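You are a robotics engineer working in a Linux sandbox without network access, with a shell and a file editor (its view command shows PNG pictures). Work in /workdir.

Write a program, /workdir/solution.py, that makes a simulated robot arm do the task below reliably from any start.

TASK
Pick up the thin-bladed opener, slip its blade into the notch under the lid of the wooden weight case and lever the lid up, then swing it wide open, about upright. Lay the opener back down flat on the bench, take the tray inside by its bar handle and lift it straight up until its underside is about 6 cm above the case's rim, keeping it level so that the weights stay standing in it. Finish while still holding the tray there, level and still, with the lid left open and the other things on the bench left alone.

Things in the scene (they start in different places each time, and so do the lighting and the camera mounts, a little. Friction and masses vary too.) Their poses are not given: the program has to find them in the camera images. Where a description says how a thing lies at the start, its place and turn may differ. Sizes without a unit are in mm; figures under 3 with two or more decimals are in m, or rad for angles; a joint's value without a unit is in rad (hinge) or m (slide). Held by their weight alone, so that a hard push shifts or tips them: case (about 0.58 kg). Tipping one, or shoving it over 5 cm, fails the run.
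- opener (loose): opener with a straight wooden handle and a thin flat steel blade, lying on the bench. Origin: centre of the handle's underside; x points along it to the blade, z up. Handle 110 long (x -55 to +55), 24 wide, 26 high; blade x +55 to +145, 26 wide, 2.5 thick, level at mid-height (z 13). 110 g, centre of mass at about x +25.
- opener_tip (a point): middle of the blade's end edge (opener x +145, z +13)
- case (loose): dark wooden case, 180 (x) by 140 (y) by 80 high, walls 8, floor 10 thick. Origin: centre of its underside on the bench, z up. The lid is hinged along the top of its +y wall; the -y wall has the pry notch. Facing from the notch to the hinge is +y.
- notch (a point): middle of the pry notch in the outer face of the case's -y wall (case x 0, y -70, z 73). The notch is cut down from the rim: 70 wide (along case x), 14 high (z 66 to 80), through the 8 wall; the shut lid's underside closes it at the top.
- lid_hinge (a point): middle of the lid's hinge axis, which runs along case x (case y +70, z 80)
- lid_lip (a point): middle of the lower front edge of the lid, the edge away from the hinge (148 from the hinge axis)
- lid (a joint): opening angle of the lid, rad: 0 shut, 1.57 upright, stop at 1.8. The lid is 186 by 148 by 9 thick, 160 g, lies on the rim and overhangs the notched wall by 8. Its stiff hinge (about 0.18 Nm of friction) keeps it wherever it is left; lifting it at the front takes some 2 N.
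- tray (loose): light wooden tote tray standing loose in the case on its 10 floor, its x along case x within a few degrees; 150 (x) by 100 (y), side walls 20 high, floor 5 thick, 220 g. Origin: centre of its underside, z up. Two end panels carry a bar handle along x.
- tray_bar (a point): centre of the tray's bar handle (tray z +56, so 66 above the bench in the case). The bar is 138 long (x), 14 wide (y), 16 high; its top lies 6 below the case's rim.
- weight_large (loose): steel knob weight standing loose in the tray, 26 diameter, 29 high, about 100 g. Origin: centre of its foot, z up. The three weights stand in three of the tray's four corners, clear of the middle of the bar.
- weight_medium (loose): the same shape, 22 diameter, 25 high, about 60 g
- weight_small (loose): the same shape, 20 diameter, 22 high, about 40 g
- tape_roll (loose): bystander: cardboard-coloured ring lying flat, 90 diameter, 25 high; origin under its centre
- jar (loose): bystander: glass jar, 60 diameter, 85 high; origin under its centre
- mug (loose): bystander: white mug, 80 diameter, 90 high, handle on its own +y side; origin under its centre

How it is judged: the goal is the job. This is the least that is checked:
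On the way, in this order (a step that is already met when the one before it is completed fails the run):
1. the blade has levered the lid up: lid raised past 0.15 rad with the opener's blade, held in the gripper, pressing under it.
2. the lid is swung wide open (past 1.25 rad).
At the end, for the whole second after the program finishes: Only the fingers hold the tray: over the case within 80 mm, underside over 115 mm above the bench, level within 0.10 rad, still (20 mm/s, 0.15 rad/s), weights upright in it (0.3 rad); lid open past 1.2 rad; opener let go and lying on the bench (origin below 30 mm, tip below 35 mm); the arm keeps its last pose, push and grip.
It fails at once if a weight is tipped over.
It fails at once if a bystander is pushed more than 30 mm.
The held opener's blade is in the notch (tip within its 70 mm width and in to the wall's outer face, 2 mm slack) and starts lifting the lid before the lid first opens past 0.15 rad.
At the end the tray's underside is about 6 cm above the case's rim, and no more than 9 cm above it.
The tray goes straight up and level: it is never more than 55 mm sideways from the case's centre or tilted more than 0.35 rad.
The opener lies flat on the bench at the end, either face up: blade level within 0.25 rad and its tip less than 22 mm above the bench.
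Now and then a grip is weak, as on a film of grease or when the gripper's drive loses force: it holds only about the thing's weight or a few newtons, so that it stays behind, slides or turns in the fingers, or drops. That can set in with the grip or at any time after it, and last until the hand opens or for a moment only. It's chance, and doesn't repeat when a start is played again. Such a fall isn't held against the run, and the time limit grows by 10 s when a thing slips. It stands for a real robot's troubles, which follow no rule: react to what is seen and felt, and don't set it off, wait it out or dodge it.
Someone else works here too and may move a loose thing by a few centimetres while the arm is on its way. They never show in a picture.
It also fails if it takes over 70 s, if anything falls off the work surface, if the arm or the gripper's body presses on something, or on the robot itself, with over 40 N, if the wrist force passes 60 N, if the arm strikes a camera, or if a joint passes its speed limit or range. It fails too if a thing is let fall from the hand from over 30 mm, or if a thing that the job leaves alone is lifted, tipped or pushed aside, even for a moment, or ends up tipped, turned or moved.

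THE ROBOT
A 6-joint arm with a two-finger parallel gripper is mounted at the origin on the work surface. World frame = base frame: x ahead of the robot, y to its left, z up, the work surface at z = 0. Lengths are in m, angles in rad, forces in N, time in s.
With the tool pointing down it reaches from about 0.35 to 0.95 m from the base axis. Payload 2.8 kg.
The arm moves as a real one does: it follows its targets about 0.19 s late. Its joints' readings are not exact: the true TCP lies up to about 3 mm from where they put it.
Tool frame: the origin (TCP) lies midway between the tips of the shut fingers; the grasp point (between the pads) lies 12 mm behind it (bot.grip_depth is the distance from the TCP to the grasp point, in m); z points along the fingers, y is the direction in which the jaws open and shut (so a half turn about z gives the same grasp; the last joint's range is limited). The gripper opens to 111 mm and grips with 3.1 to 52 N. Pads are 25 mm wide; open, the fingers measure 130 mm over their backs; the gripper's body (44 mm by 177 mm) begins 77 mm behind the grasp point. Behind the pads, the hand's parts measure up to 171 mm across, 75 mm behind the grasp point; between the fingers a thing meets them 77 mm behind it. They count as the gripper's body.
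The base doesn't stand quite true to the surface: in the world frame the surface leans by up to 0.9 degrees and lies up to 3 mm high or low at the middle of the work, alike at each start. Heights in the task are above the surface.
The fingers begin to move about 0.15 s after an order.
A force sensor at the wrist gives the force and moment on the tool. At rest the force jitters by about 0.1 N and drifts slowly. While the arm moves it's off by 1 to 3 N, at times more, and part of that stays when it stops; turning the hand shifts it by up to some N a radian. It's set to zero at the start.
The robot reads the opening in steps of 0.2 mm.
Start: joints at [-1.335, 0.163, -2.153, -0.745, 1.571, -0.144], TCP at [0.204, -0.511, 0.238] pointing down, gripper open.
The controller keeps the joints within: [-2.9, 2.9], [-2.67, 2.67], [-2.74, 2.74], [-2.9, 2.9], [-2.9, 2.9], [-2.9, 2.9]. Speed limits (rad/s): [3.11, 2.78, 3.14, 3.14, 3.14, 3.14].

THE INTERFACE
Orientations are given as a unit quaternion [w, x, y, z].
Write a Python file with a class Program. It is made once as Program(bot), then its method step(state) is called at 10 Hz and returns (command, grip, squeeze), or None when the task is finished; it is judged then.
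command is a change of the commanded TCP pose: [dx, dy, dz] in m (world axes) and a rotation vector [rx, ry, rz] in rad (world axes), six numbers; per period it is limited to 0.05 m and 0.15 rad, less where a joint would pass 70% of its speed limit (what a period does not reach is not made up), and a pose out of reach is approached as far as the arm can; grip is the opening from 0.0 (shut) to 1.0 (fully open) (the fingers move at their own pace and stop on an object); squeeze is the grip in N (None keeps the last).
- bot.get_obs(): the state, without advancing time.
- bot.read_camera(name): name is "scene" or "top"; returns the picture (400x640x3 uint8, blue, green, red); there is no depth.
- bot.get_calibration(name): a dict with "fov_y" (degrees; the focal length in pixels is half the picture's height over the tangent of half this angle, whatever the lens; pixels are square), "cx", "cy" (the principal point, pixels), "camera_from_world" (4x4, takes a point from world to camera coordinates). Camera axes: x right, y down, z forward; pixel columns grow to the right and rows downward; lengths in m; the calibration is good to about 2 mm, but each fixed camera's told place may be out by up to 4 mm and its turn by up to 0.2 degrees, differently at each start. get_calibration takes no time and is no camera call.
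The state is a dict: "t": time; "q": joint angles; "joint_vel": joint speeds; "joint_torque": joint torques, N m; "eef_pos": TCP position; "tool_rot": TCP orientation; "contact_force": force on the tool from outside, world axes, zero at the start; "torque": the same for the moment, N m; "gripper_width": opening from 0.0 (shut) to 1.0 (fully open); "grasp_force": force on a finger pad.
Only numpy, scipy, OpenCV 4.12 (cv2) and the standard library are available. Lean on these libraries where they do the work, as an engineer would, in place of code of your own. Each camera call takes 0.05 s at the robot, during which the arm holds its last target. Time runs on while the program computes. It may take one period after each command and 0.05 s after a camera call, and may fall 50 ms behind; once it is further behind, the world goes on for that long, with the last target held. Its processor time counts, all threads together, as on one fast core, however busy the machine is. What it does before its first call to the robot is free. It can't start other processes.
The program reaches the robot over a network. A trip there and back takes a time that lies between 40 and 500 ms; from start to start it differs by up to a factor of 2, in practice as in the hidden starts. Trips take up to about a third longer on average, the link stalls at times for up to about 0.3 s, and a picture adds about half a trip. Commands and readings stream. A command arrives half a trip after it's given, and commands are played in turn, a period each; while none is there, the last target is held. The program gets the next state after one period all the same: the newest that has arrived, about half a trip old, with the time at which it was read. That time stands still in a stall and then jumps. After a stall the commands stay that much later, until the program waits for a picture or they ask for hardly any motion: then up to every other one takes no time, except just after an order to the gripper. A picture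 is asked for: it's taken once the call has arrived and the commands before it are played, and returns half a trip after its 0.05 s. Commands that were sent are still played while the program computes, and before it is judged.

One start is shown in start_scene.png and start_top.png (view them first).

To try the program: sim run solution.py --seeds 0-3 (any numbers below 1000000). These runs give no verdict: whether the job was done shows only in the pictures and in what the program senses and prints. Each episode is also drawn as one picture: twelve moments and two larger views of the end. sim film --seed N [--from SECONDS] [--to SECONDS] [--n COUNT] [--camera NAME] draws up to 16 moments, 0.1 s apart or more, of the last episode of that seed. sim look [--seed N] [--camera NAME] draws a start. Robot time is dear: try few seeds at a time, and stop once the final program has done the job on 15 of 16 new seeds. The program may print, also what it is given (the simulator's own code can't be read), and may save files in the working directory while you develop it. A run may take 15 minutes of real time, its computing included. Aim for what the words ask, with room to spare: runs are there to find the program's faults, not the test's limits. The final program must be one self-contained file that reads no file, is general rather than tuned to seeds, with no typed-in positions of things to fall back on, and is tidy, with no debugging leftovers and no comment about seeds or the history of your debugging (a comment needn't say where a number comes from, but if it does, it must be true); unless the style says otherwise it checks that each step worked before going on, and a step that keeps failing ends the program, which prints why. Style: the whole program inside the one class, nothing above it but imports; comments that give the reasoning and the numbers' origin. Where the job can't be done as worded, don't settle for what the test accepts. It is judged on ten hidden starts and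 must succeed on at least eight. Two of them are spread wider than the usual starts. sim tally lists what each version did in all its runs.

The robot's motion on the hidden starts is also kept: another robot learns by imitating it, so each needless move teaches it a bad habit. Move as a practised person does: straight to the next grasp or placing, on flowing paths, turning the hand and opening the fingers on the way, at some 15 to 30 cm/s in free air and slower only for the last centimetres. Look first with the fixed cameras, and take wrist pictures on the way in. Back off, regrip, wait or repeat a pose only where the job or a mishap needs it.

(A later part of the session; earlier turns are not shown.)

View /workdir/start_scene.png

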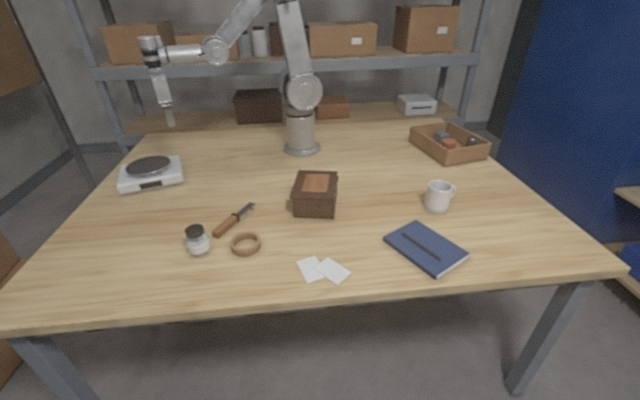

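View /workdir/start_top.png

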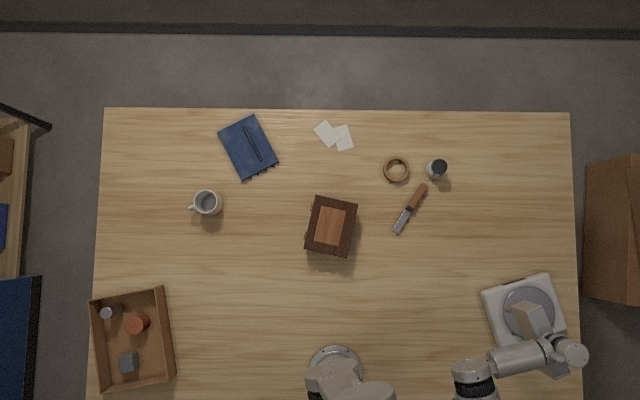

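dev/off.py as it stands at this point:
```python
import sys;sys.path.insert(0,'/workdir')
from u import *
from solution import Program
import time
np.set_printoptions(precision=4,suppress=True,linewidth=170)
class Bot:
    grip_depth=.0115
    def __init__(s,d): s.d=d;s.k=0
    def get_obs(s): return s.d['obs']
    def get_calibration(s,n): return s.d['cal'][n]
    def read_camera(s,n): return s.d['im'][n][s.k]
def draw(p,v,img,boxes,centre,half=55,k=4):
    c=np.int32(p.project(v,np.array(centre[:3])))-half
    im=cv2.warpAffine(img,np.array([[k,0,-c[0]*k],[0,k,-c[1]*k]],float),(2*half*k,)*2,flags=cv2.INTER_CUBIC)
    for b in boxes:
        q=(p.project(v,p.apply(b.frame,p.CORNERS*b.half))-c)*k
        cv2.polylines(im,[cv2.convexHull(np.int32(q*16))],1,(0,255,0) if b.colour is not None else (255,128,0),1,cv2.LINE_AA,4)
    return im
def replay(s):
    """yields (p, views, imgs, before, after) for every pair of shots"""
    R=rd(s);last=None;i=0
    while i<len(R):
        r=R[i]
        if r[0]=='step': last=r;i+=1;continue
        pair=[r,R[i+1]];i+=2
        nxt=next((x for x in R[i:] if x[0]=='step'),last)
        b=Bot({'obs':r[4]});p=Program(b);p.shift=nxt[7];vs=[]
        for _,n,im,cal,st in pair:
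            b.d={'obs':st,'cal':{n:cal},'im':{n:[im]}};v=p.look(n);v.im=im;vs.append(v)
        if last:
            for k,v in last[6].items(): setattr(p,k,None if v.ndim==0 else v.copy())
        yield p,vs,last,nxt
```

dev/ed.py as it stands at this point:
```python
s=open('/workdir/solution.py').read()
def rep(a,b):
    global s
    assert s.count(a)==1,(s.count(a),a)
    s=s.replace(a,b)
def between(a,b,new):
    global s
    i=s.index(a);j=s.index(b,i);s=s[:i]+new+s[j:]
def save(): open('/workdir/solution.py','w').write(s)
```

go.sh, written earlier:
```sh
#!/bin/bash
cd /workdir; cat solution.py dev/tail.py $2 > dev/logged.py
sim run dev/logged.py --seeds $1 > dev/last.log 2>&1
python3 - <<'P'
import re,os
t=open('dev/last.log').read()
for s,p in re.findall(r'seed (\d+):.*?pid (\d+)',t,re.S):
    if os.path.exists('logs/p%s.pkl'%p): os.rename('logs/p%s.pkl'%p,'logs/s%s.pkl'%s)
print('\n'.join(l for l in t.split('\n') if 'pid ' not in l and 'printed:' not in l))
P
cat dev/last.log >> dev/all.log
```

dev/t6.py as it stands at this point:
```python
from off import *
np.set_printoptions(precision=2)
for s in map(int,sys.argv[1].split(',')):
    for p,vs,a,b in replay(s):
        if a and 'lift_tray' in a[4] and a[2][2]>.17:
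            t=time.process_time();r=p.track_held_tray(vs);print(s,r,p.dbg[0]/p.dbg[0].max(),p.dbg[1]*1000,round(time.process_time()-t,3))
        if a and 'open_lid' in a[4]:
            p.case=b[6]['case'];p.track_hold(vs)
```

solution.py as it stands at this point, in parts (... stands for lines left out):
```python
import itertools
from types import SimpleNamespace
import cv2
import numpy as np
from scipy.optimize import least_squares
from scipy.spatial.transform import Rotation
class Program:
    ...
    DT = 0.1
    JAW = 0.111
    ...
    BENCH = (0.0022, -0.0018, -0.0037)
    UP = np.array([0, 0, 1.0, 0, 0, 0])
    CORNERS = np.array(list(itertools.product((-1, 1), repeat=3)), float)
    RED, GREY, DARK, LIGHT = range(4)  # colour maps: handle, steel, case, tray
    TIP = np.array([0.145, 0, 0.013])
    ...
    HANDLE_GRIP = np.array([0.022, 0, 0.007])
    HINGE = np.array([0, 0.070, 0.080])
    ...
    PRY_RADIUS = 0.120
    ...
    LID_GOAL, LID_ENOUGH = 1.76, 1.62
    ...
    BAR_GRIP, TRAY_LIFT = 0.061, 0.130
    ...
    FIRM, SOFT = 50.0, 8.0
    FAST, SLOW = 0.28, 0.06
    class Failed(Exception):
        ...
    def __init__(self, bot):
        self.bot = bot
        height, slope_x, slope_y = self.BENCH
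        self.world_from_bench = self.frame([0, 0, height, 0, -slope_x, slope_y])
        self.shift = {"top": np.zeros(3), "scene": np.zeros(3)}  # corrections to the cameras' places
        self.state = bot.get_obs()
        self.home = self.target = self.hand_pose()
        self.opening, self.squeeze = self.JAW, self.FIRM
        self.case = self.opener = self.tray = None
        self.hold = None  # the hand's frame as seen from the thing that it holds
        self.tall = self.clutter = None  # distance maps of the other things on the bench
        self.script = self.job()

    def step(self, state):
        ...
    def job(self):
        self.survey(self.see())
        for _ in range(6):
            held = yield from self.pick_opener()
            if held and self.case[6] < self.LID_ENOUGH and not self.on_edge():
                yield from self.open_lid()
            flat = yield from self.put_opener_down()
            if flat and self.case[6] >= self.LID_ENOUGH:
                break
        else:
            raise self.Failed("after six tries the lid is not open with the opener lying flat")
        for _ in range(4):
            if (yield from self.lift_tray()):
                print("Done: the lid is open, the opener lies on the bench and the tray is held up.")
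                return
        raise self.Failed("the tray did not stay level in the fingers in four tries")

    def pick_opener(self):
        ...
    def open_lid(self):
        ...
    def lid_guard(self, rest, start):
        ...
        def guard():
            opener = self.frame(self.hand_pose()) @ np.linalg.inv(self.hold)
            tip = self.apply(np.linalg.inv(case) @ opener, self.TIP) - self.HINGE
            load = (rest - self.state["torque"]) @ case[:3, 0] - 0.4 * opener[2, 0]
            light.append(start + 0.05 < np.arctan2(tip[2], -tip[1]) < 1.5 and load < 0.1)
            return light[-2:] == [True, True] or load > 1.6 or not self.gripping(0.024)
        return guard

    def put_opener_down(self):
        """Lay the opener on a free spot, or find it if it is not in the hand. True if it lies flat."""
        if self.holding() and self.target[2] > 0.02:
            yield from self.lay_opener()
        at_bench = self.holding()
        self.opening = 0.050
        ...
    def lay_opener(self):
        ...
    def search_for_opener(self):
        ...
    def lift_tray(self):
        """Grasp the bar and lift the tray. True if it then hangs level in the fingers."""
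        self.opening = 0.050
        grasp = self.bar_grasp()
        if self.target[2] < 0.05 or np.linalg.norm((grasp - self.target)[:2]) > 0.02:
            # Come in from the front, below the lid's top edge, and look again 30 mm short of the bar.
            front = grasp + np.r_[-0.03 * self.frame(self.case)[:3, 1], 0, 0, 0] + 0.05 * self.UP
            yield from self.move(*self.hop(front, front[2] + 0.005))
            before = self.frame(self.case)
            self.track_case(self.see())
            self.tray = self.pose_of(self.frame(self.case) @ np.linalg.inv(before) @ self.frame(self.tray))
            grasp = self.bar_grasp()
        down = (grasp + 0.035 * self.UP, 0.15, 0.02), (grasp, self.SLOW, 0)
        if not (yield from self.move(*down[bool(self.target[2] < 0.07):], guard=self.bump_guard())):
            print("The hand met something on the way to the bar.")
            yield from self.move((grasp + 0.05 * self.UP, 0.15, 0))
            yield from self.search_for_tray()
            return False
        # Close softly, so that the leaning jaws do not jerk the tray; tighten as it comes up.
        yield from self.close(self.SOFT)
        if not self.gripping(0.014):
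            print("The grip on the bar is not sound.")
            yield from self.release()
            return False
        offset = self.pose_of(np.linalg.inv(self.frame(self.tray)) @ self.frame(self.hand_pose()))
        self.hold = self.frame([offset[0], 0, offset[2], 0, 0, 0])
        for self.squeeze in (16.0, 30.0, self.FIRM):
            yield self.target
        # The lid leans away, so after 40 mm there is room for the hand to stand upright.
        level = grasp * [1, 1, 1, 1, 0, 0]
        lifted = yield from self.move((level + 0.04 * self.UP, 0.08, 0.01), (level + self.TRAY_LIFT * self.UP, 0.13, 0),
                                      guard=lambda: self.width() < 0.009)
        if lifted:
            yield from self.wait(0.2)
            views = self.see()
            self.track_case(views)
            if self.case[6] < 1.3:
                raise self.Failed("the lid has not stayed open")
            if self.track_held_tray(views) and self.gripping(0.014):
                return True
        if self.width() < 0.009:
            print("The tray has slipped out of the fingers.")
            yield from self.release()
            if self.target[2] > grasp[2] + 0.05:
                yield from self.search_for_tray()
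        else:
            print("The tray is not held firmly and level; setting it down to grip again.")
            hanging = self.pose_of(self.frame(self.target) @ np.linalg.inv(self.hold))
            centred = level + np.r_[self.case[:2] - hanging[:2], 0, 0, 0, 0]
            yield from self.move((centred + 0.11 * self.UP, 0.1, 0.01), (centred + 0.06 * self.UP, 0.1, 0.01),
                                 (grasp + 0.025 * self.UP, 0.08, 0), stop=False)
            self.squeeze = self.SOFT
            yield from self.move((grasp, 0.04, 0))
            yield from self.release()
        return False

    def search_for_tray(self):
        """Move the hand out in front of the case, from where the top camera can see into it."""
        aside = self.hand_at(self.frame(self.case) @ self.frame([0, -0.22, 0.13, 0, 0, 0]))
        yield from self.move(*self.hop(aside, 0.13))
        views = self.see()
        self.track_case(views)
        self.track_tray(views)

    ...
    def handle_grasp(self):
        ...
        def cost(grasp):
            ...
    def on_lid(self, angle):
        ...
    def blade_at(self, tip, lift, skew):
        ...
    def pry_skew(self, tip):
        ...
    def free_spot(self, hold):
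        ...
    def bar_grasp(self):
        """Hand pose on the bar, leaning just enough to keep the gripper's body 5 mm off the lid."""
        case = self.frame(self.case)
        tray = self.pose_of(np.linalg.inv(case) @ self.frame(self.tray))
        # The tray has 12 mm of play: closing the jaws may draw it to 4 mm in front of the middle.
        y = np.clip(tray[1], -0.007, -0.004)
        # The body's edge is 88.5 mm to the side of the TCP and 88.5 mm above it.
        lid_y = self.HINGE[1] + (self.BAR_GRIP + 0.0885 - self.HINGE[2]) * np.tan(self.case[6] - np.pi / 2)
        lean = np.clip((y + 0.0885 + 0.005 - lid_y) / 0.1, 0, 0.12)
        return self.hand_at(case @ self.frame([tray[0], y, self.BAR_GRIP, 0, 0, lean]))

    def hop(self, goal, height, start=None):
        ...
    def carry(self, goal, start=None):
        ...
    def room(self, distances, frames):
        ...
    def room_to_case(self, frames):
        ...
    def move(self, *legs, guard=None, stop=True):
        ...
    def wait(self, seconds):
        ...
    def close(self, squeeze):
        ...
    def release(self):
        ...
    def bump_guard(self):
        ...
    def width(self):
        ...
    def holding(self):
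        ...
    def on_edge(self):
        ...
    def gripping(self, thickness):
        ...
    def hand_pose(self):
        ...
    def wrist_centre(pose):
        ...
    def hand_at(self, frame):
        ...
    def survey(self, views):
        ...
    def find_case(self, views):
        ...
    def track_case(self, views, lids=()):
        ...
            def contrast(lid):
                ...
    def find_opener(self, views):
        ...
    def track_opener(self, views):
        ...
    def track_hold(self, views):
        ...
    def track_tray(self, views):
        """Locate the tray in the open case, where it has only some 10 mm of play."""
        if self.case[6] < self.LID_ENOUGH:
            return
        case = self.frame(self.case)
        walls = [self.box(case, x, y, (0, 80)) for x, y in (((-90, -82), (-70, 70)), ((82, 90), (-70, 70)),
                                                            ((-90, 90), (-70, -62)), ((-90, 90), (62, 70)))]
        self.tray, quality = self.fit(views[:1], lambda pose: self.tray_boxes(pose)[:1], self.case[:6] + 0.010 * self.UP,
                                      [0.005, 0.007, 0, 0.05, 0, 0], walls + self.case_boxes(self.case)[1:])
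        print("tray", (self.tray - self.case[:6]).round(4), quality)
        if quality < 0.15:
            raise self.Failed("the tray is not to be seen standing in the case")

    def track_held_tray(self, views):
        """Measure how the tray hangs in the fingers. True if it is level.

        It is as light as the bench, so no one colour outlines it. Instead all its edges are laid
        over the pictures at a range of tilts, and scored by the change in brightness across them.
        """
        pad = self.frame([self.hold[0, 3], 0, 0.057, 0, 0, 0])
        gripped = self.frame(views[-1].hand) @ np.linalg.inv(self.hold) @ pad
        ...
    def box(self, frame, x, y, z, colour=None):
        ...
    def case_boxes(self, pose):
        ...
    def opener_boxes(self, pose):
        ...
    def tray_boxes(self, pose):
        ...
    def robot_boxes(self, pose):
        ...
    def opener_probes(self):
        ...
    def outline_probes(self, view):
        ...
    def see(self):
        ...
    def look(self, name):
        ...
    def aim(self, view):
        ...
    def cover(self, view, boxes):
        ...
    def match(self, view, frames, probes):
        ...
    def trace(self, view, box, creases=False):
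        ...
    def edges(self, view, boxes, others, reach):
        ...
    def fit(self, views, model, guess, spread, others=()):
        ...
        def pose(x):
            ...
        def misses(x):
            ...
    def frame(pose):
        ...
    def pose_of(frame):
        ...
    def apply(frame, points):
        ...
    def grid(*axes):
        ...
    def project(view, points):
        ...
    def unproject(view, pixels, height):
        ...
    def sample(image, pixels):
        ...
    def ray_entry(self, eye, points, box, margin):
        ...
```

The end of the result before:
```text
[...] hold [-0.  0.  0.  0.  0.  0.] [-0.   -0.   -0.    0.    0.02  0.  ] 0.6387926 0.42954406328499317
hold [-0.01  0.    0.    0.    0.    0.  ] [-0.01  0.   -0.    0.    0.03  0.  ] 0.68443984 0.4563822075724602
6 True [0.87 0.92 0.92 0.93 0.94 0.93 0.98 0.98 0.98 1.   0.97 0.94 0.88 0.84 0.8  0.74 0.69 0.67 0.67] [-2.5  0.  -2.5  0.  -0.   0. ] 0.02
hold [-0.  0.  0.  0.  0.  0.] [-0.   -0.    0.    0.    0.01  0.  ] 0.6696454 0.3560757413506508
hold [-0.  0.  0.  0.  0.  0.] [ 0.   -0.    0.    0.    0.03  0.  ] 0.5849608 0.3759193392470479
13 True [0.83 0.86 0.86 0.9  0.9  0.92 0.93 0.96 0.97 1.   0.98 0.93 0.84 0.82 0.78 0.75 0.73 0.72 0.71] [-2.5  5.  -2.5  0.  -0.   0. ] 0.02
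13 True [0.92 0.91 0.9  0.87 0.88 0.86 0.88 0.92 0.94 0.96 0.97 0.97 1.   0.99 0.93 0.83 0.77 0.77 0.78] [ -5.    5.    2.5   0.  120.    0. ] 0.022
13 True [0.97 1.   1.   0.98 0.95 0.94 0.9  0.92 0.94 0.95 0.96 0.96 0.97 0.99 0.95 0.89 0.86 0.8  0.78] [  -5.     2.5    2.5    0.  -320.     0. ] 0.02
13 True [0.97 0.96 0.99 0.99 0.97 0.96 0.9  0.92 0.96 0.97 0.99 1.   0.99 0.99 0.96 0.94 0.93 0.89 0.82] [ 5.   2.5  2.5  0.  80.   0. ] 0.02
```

```bash
cd /workdir/dev; sed -i 's/np.set_printoptions(precision=2)//; s/p.dbg\[0\]\/p.dbg\[0\].max()/(p.dbg[0]\/p.dbg[0].max()).round(2)/' t6.py; python3 t6.py 0,1,6,13 | grep hold; cat > t7.py <<'E'
from off import *
o=[]
for s in map(int,sys.argv[1].split(',')):
    for p,vs,a,b in replay(s):
        if a and 'put_opener_down' in a[4] and 'tray' in b[6] and b[6]['tray'].ndim:
            T=p.frame(b[6]['tray']);v=vs[0]
            px=p.project(v,p.apply(T,p.grid(np.arange(-100,100,.5)/1000,np.arange(-80,80,.5)/1000,[.02]))).reshape(400,320,2)
            im=np.uint8(255*(p.sample(v.im,px)/255)**.7);cv2.rectangle(im,(60,50),(260,350),(0,255,0));cv2.putText(im,str(s),(5,20),0,.7,(0,255,255))
            o+=[im,cv2.cvtColor(np.uint8(np.clip(p.sample(v.maps[1],px)*100+128,0,255)),8)]
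            R=[r for r in rd(s) if r[0]=='step']
            print(s,T[:3,:3].T@np.mean([r[1]['torque'] for r in R[-4:]],0)/4.2*1000)
            break
cv2.imwrite('z.png',grid(o,6))
E
python3 t7.py 0,1,6,13
```

View /workdir/dev/z.png

```text
hold [-0.  0.  0.  0.  0.  0.] [-0.0007  0.0009  0.0001  0.      0.0458  0.    ] 0.6600375 0.3889356041327119
hold [-0.006  0.     0.     0.     0.     0.   ] [-0.0017  0.0002  0.0023  0.     -0.0272  0.    ] 0.65418124 0.38025126978755
hold [0.006 0.    0.    0.    0.    0.   ] [ 0.0037 -0.0003 -0.0017  0.      0.0217  0.    ] 0.7106864 0.4429938141256571
hold [-0.006  0.     0.     0.     0.     0.   ] [-0.0034 -0.0005  0.0034  0.     -0.0535  0.    ] 0.74005973 0.5211540404707193
hold [-0.  0.  0.  0.  0.  0.] [-0.004  -0.0027 -0.0003  0.      0.0173  0.    ] 0.6387926 0.42954406328499317
hold [-0.012  0.     0.     0.     0.     0.   ] [-0.0099  0.0007 -0.0006  0.      0.0265  0.    ] 0.68443984 0.4563822075724602
hold [-0.  0.  0.  0.  0.  0.] [-0.0026 -0.0028  0.      0.      0.0118  0.    ] 0.6696454 0.3560757413506508
hold [-0.  0.  0.  0.  0.  0.] [ 0.0006 -0.0019  0.0016  0.      0.0266  0.    ] 0.5849608 0.3759193392470479
0 [-1.1991  3.9435 -0.2559]
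1 [-23.2339  -2.7022   2.2847]
6 [-3.2253 13.5668 -1.7269]
13 [-3.603   4.9081 -0.3657]
```

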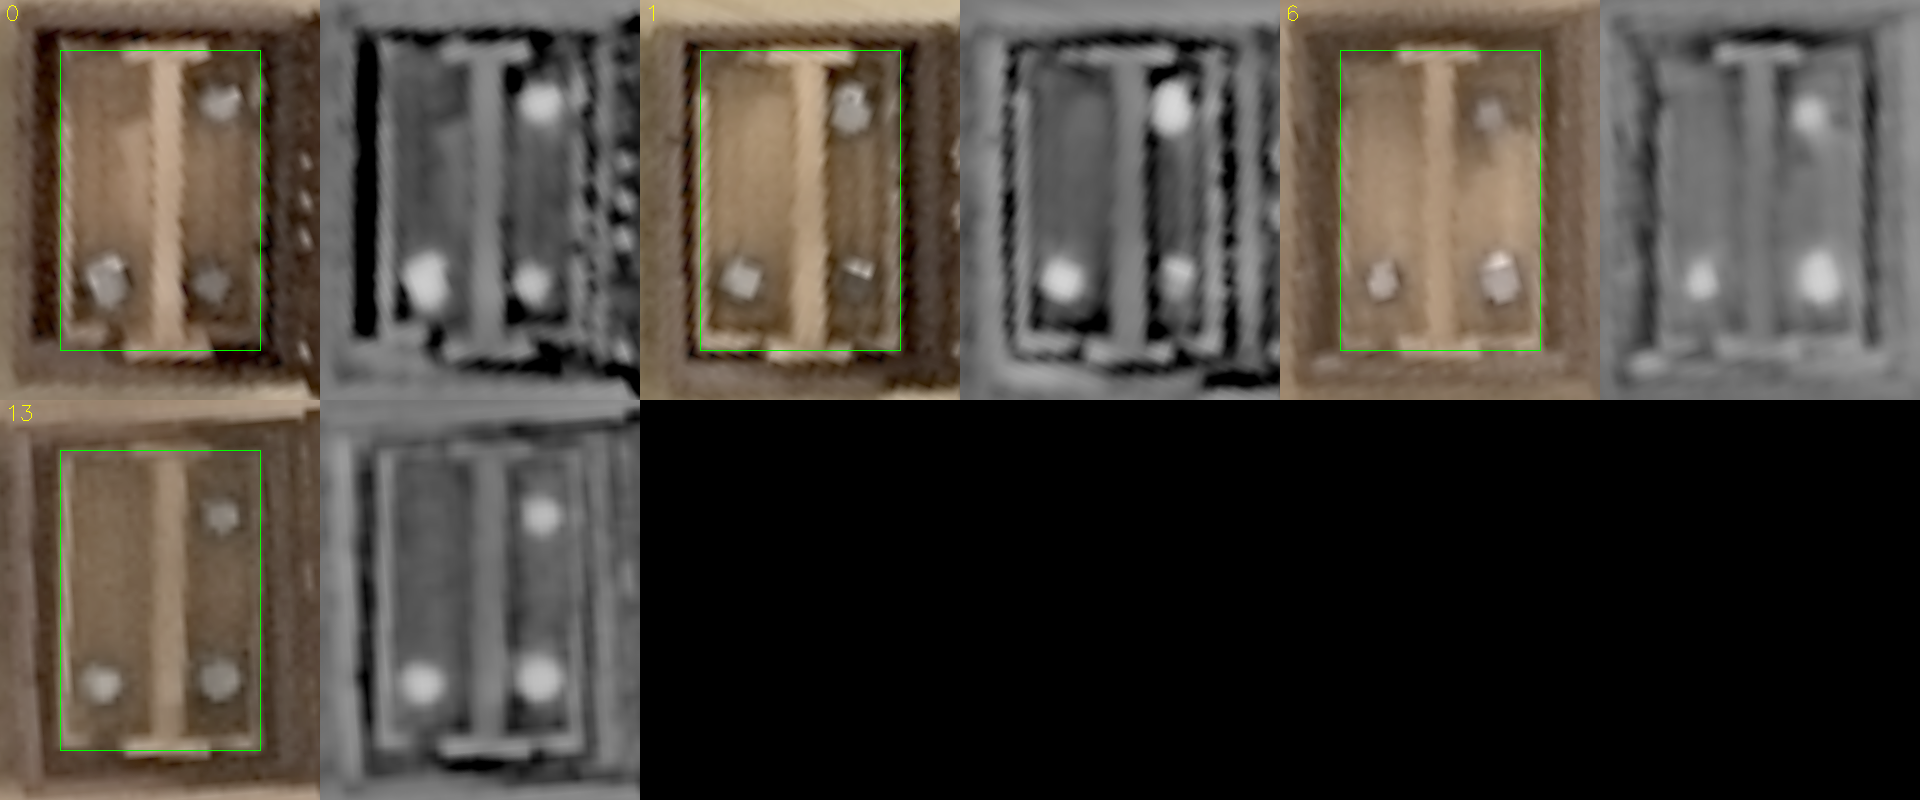

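```bash
cd /workdir/dev; python3 - <<'E'
from ed import *
rep("self.fit(views[:1], lambda pose: self.tray_boxes(pose)[:1], self","self.fit(views[:1], self.tray_boxes, self")
rep('''            raise self.Failed("the tray is not to be seen standing in the case")
''','''            raise self.Failed("the tray is not to be seen standing in the case")
        # The pictures show the weights 43 mm along and 29 mm across from the tray's middle. The more
        # grey a corner has, the heavier its weight: that gives the centre of mass along the bar.
        corners = self.grid([-0.043, 0.043], [-0.029, 0.029], [0.02])
        patch = self.grid(np.linspace(-0.016, 0.016, 11), np.linspace(-0.014, 0.014, 11), [0])
        pixels = self.project(views[0], self.apply(self.frame(self.tray), corners[:, None] + patch))
        grey = np.clip(self.sample(views[0].maps[self.GREY], pixels), 0, 0.5).sum(axis=1)
        self.balance = corners[np.argsort(grey), 0] @ [0, 40, 60, 100] / 420
        print("balance", grey.round(), self.balance)
''')
rep("        self.tall = self.clutter = None","        self.balance = 0.0  # the loaded tray's centre of mass along its bar\n        self.tall = self.clutter = None")
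rep("[tray[0], y, self.BAR_GRIP","[tray[0] + self.balance, y, self.BAR_GRIP")
rep('''"""Hand pose on the bar, leaning just enough to keep the gripper's body 5 mm off the lid."""''','''"""Hand pose on the bar, leaning just enough to keep the gripper's body 5 mm off the lid.

        It is over the centre of mass, so that the tray hangs level even in a poor grip.
        """''')
between("        yield from self.close(self.SOFT)","        offset = self.pose_of(np.linalg.inv(self.frame(self.tray))",'''        yield from self.close(self.SOFT)
        for self.squeeze in (16.0, 30.0, self.FIRM):
            yield self.target
''')
rep('''        for self.squeeze in (16.0, 30.0, self.FIRM):
            yield self.target
        # The lid''','''        # The lid''')
rep("guard=lambda: self.width() < 0.009)","guard=lambda: self.width() < 0.009 or self.state[\"grasp_force\"] < 12)")
between("        if self.width() < 0.009:\n","    def search_for_tray",'''        risen = self.target[2] - grasp[2]
        if self.width() < 0.009:
            print("The tray has slipped out of the fingers.")
        else:
            print("The tray is not held firmly and level; setting it down to grip again.")
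            # A tilted tray hangs off to one side: centre it over the case until it is below the rim.
            hanging = self.pose_of(self.frame(self.target) @ np.linalg.inv(self.hold))
            centred = level + np.r_[self.tray[:2] - hanging[:2], 0, 0, 0, 0] * (abs(hanging[4]) > 0.05)
            legs = [(centred + height * self.UP, 0.12, 0.01) for height in (0.11, 0.06) if height < risen]
            if risen > 0.03:
                yield from self.move(*legs, (grasp + 0.025 * self.UP, 0.08, 0), stop=False)
            self.squeeze = 2 * self.SOFT
            yield from self.move((grasp + 0.001 * self.UP, 0.04, 0), guard=self.bump_guard())
        yield from self.release()
        if risen > 0.05:
            yield from self.search_for_tray()
        return False

''')
save()
E
cat >> t7.py <<'E'
for s in map(int,sys.argv[1].split(',')):
    for p,vs,a,b in replay(s):
        if a and 'put_opener_down' in a[4] and 'tray' in b[6] and b[6]['tray'].ndim:
            p.case=b[6]['case'];p.track_tray(vs);break
E
python3 t7.py 0,1,6,13
cat > inj.py <<'E'

_Logged = Program
class Program(_Logged):
    """fault injector; the plan is keyed by the case position's nearest known start"""
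    def __init__(s, bot):
        _Logged.__init__(s, bot); s._plan = None; s._on = None; s._done = False; s._k = 0
    def step(s, st):
        import json
        if s._on is not None and s._plan.get('hide') and st['grasp_force'] > 1: st = dict(st, grasp_force=s.squeeze)
        r = _Logged.step(s, st)
        if r is None: return r
        if s._plan is None:
            P = json.load(open('/workdir/dev/plan.json'))
            s._plan = min(P, key=lambda p: np.linalg.norm(np.array(p['at']) - s.case[:2])); print('PLAN', s._plan)
        g, names = s.script, []
        while g is not None and g.gi_frame is not None:
            names.append(g.gi_code.co_name); g = g.gi_yieldfrom
        p = s._plan; d, grip, sq = r
        if 'balance' in p and not s._done and 'put_opener_down' not in names and s.tray is not None: s.balance = p['balance']
        if not s._done and s._on is None and p['fn'] in names and grip == 0:
            h = s.hand_pose(); loc = s.apply(np.linalg.inv(s.frame(s.case)), h[:3])
            if eval(p['when'], {'y': loc[1], 'z': h[2]}): s._on = st['t']; print('INJECT', st['t'])
        if s._on is not None:
            if grip > 0 or st['t'] - s._on > p.get('for', 99): s._on = None; s._done = True
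            elif p['kind'] == 'drop': grip = 0.36
            else: sq = p.get('sq', 3.1)
        return d, grip, sq
E
cat > plan.py <<'E'
import json,sys
from off import *
import io,contextlib
def plan(d):
    o=[]
    for s,q in d.items():
        p=Program(Bot(load(s)))
        with contextlib.redirect_stdout(io.StringIO()): p.find_case(p.see())
        o.append(dict(q,at=list(p.case[:2].round(3))))
    json.dump(o,open('plan.json','w'))
E
python3 - <<'E'
from plan import *
plan({3:dict(fn='open_lid',when='y>-.19 and z<.075 and z>.06',kind='weak',hide=1),
4:dict(fn='open_lid',when='z>.125',kind='weak',hide=1),
5:dict(fn='open_lid',when='z>.055',kind='drop',**{'for':.4}),
8:dict(fn='lift_tray',when='z>.12',kind='weak',hide=1,sq=4,balance=-.012)})
E
./go.sh 3,4,5,8 dev/inj.py
```

```text
0 [-1.1991  3.9435 -0.2559]
1 [-23.2339  -2.7022   2.2847]
6 [-3.2253 13.5668 -1.7269]
13 [-3.603   4.9081 -0.3657]
tray [0.0058 0.0032 0.01   0.0108 0.     0.    ] 0.8047068
balance [ 0. 15. 22.  9.] 0.008190476190476189
tray [-0.0028  0.0029  0.01   -0.0182  0.      0.    ] 0.7667459
balance [ 0. 20. 17.  8.] 3.9650822308041304e-19
tray [ 0.0013 -0.0005  0.01   -0.0148  0.      0.    ] 0.652635
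balance [ 0. 14. 15. 29.] 0.012285714285714285
tray [-0.0017  0.005   0.01   -0.0315  0.      0.    ] 0.6520166
balance [ 0. 10. 14. 17.] 0.012285714285714285
seed 3: ran (27.86 s, 0.47 s of it while the program computed)
  peaks (forces smoothed over 0.04 s; joint_speed as a share of its limit): {'wrist_N': 5.53, 'joint_speed': 0.4}; upsets: ['opener was moved 25 mm at 1.6 s']
    case [ 0.5879 -0.0149  0.     -0.0264  0.      0.      0.    ] 0.7604431
    opener [ 0.6051 -0.301  -0.     -3.0792 -0.      0.    ] 0.6301898 0.7063646775204688 0.7355669599492103
    PLAN {'fn': 'open_lid', 'when': 'y>-.19 and z<.075 and z>.06', 'kind': 'weak', 'hide': 1, 'at': [0.589, -0.014]}
    track opener [-0.0145  0.021   0.      0.0054  0.      0.    ] 0.51854664 0.38270104117691517
    case [ 0.5887 -0.0133  0.     -0.0319  0.      0.      0.    ] 0.7188619
    hold [0.006 0.    0.    0.    0.    0.   ] [ 0.0017 -0.0023  0.0007  0.      0.0095  0.    ] 0.64529455 0.4134755292907357
    INJECT 8.2833
    The blade lost the lid.
    case [ 0.5858 -0.0196  0.     -0.0236  0.      0.      0.4985] 0.5198386
    hold [-0.     0.    -0.004  0.     0.2    0.   ] [-0.0015 -0.002   0.0015  0.      0.2619  0.    ] 0.73421943 0.39421783154830337
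    track opener [ 0.0033  0.0017  0.     -0.0056  0.      0.    ] 0.7547188 0.3894115686416626
    case [ 0.5889 -0.0134  0.     -0.0312  0.      0.      0.    ] 0.681387
    case [ 0.5887 -0.0134  0.     -0.0324  0.      0.      0.    ] 0.71133727
    hold [0.006 0.    0.    0.    0.    0.   ] [ 0.001  -0.004   0.0012  0.      0.0187  0.    ] 0.65474814 0.4016171391122043
    case [ 0.5891 -0.0132  0.     -0.0362  0.      0.      1.7294] 0.88403183
    hold [-0.006  0.     0.     0.     0.     0.   ] [-0.0019 -0.0018  0.0009  0.     -0.0228  0.    ] 0.60841864 0.40702144522219896
    track opener [ 0.0035  0.001   0.     -0.0018  0.      0.    ] 0.6989656 0.36885534413158894
    case [ 0.5892 -0.0137  0.     -0.0292  0.      0.      1.7481] 0.77524966
    tray [-0.0001  0.0002  0.01   -0.0277  0.      0.    ] 0.6574323
    balance [ 0. 18.  3.  7.] 3.9650822308041304e-19
    case [ 0.5891 -0.0137  0.     -0.0297  0.      0.      1.7481] 0.8881486
    case [ 0.5891 -0.0139  0.     -0.0302  0.      0.      1.7488] 0.86161023
    Done: the lid is open, the opener lies on the bench and the tray is held up.
seed 4: ran (29.26 s, 0.44 s of it while the program computed)
  peaks (forces smoothed over 0.04 s; joint_speed as a share of its limit): {'wrist_N': 12.58, 'joint_speed': 0.37}
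    case [0.4953 0.2222 0.     0.0843 0.     0.     0.    ] 0.93451595
    opener [ 0.4796 -0.3499 -0.      2.4308 -0.      0.    ] 0.7107923 0.7795657208189368 0.7795657208189368
    PLAN {'fn': 'open_lid', 'when': 'z>.125', 'kind': 'weak', 'hide': 1, 'at': [0.494, 0.223]}
    track opener [ 0.0016  0.0005  0.     -0.0031  0.      0.    ] 0.6076117 0.5347925387322903
    case [0.4939 0.2223 0.     0.089  0.     0.     0.    ] 0.8830027
    hold [-0.  0.  0.  0.  0.  0.] [-0.0016  0.0081 -0.0012  0.      0.0109  0.    ] 0.47331372 0.36005079047754407
    INJECT 8.65
    case [0.493  0.2317 0.     0.1019 0.     0.     0.8592] 0.93067527
    hold [-0.018  0.     0.     0.     1.1    0.   ] [-1.6600e-02 -7.5000e-03 -1.1000e-03  0.0000e+00  1.1016e+00  0.0000e+00] 0.27903396 0.14429050870239735
    track opener [ 0.0012  0.0001  0.     -0.0107  0.      0.    ] 0.45459777 0.27555596083402634
    case [0.4932 0.2338 0.     0.0985 0.     0.     0.8457] 0.87510145
    case [0.493  0.2338 0.     0.0974 0.     0.     0.8489] 0.9133693
    hold [-0.  0.  0.  0.  0.  0.] [-0.0032  0.0036  0.004   0.      0.0139  0.    ] 0.55997217 0.3849305287003517
    case [0.4932 0.2341 0.     0.0889 0.     0.     1.7346] 0.89381886
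    hold [-0.  0.  0.  0.  0.  0.] [-0.003   0.0041  0.0064  0.      0.048   0.    ] 0.67245704 0.4555869922041893
    track opener [ 0.0009 -0.0003  0.      0.0093  0.      0.    ] 0.47416925 0.2948438301682472
    case [0.4938 0.2341 0.     0.0947 0.     0.     1.7616] 0.8617502
    tray [-0.0004 -0.0004  0.01   -0.0259  0.      0.    ] 0.7134008
    balance [ 0. 14. 11. 26.] 0.008190476190476189
    case [0.493  0.2338 0.     0.0905 0.     0.     1.7621] 0.8835054
    case [0.4936 0.2337 0.     0.0931 0.     0.     1.7625] 0.7829854
    Done: the lid is open, the opener lies on the bench and the tray is held up.
seed 5: ran (19.26 s, 0.27 s of it while the program computed)
  peaks (forces smoothed over 0.04 s; joint_speed as a share of its limit): {'wrist_N': 8.36, 'joint_speed': 0.41}
    case [0.5295 0.2443 0.     0.0758 0.     0.     0.    ] 0.9502093
    opener [ 0.5469 -0.2521 -0.      3.11    0.      0.    ] 0.6487242 0.7486565645085648 0.7486565645085648
    PLAN {'fn': 'open_lid', 'when': 'z>.055', 'kind': 'drop', 'for': 0.4, 'at': [0.529, 0.244]}
    track opener [-0.0006 -0.0033  0.      0.0623  0.      0.    ] 0.59516436 0.4020073441788554
    INJECT 5.2083
    The opener is not in the fingers.
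    case [0.5291 0.2438 0.     0.071  0.     0.     0.0558] 0.9092341
    opener [ 0.5719 -0.1326 -0.      2.9267  0.      0.    ] 0.54652613 0.4544953657896258 0.4609731890668627
    track opener [-0.     -0.0001  0.      0.0152  0.      0.    ] 0.60473037 0.31108494312502444
    track opener [ 0.0003 -0.0006  0.      0.032   0.      0.    ] 0.7333433 0.3301591668277979
    case [0.5292 0.244  0.     0.0744 0.     0.     0.    ] 0.9894105
    track opener [ 0.0012 -0.0011  0.      0.0352  0.      0.    ] 0.736585 0.33240371011197567
    case [0.5292 0.2439 0.     0.0738 0.     0.     0.    ] 0.9881503
    track opener [ 0.0018 -0.0002  0.      0.0226  0.      0.    ] 0.70457286 0.3280926551669836
    case [0.5292 0.2439 0.     0.0722 0.     0.     0.    ] 0.9902045
    track opener [ 0.0015 -0.0016  0.      0.0257  0.      0.    ] 0.7109795 0.3327461574226618
    case [0.5292 0.244  0.     0.0727 0.     0.     0.    ] 0.98910177
    track opener [ 0.002  -0.0014  0.      0.029   0.      0.    ] 0.71613467 0.3324973229318857
    case [0.5292 0.2439 0.     0.0733 0.     0.     0.    ] 0.98749006
    Stopped: after six tries the lid is not open with the opener lying flat
seed 8: ran (29.28 s, 0.28 s of it while the program computed)
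  peaks (forces smoothed over 0.04 s; joint_speed as a share of its limit): {'wrist_N': 5.49, 'joint_speed': 0.34}; upsets: ['opener was moved 16 mm at 1.8 s']
    case [0.5175 0.2175 0.     0.216  0.     0.     0.    ] 0.99722475
    opener [ 0.5711 -0.3786 -0.      2.2249 -0.      0.    ] 0.5560456 0.6967514671559911 0.6967514671559911
    PLAN {'fn': 'lift_tray', 'when': 'z>.12', 'kind': 'weak', 'hide': 1, 'sq': 4, 'balance': -0.012, 'at': [0.52, 0.217]}
    track opener [ 0.0095  0.0121  0.     -0.0039  0.      0.    ] 0.59543246 0.538929596392336
    case [0.5206 0.2166 0.     0.2147 0.     0.     0.    ] 0.954545
    hold [0.012 0.    0.    0.    0.    0.   ] [ 0.0082 -0.0013 -0.0007  0.      0.0465  0.    ] 0.5381587 0.38496821792796254
    case [0.5207 0.2167 0.     0.2221 0.     0.     1.688 ] 0.95307773
    hold [-0.  0.  0.  0.  0.  0.] [-0.0073 -0.0033  0.0082  0.      0.0515  0.    ] 0.6464364 0.46295667067170143
    track opener [-0.0005  0.0041  0.      0.0236  0.      0.    ] 0.66307414 0.29322079196572304
    case [0.5209 0.216  0.     0.2235 0.     0.     1.7292] 0.9571292
    tray [ 0.0021  0.0002  0.01   -0.0203  0.      0.    ] 0.6924336
    balance [ 0. 26. 17. 11.] 3.9650822308041304e-19
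    case [0.5209 0.2158 0.     0.2243 0.     0.     1.7295] 0.9280084
    INJECT 17.85
    case [0.5208 0.216  0.     0.2225 0.     0.     1.7286] 0.8643686
    The tray is not held firmly and level; setting it down to grip again.
    case [0.5209 0.2165 0.     0.2231 0.     0.     1.7269] 0.9553817
    tray [ 0.0038 -0.0042  0.01    0.0052  0.      0.    ] 0.61350894
    balance [ 0. 27. 19. 10.] 3.9650822308041304e-19
    case [0.5207 0.2159 0.     0.2234 0.     0.     1.7274] 0.9351242
    case [0.5206 0.216  0.     0.223  0.     0.     1.7269] 0.86037153
    Done: the lid is open, the opener lies on the bench and the tray is held up.
seed 3 drawn, picture: /workdir/pics/film_33_3.png
seed 4 drawn, picture: /workdir/pics/film_33_4.png
seed 5 drawn, picture: /workdir/pics/film_33_5.png
seed 8 drawn, picture: /workdir/pics/film_33_8.png
4 run
```

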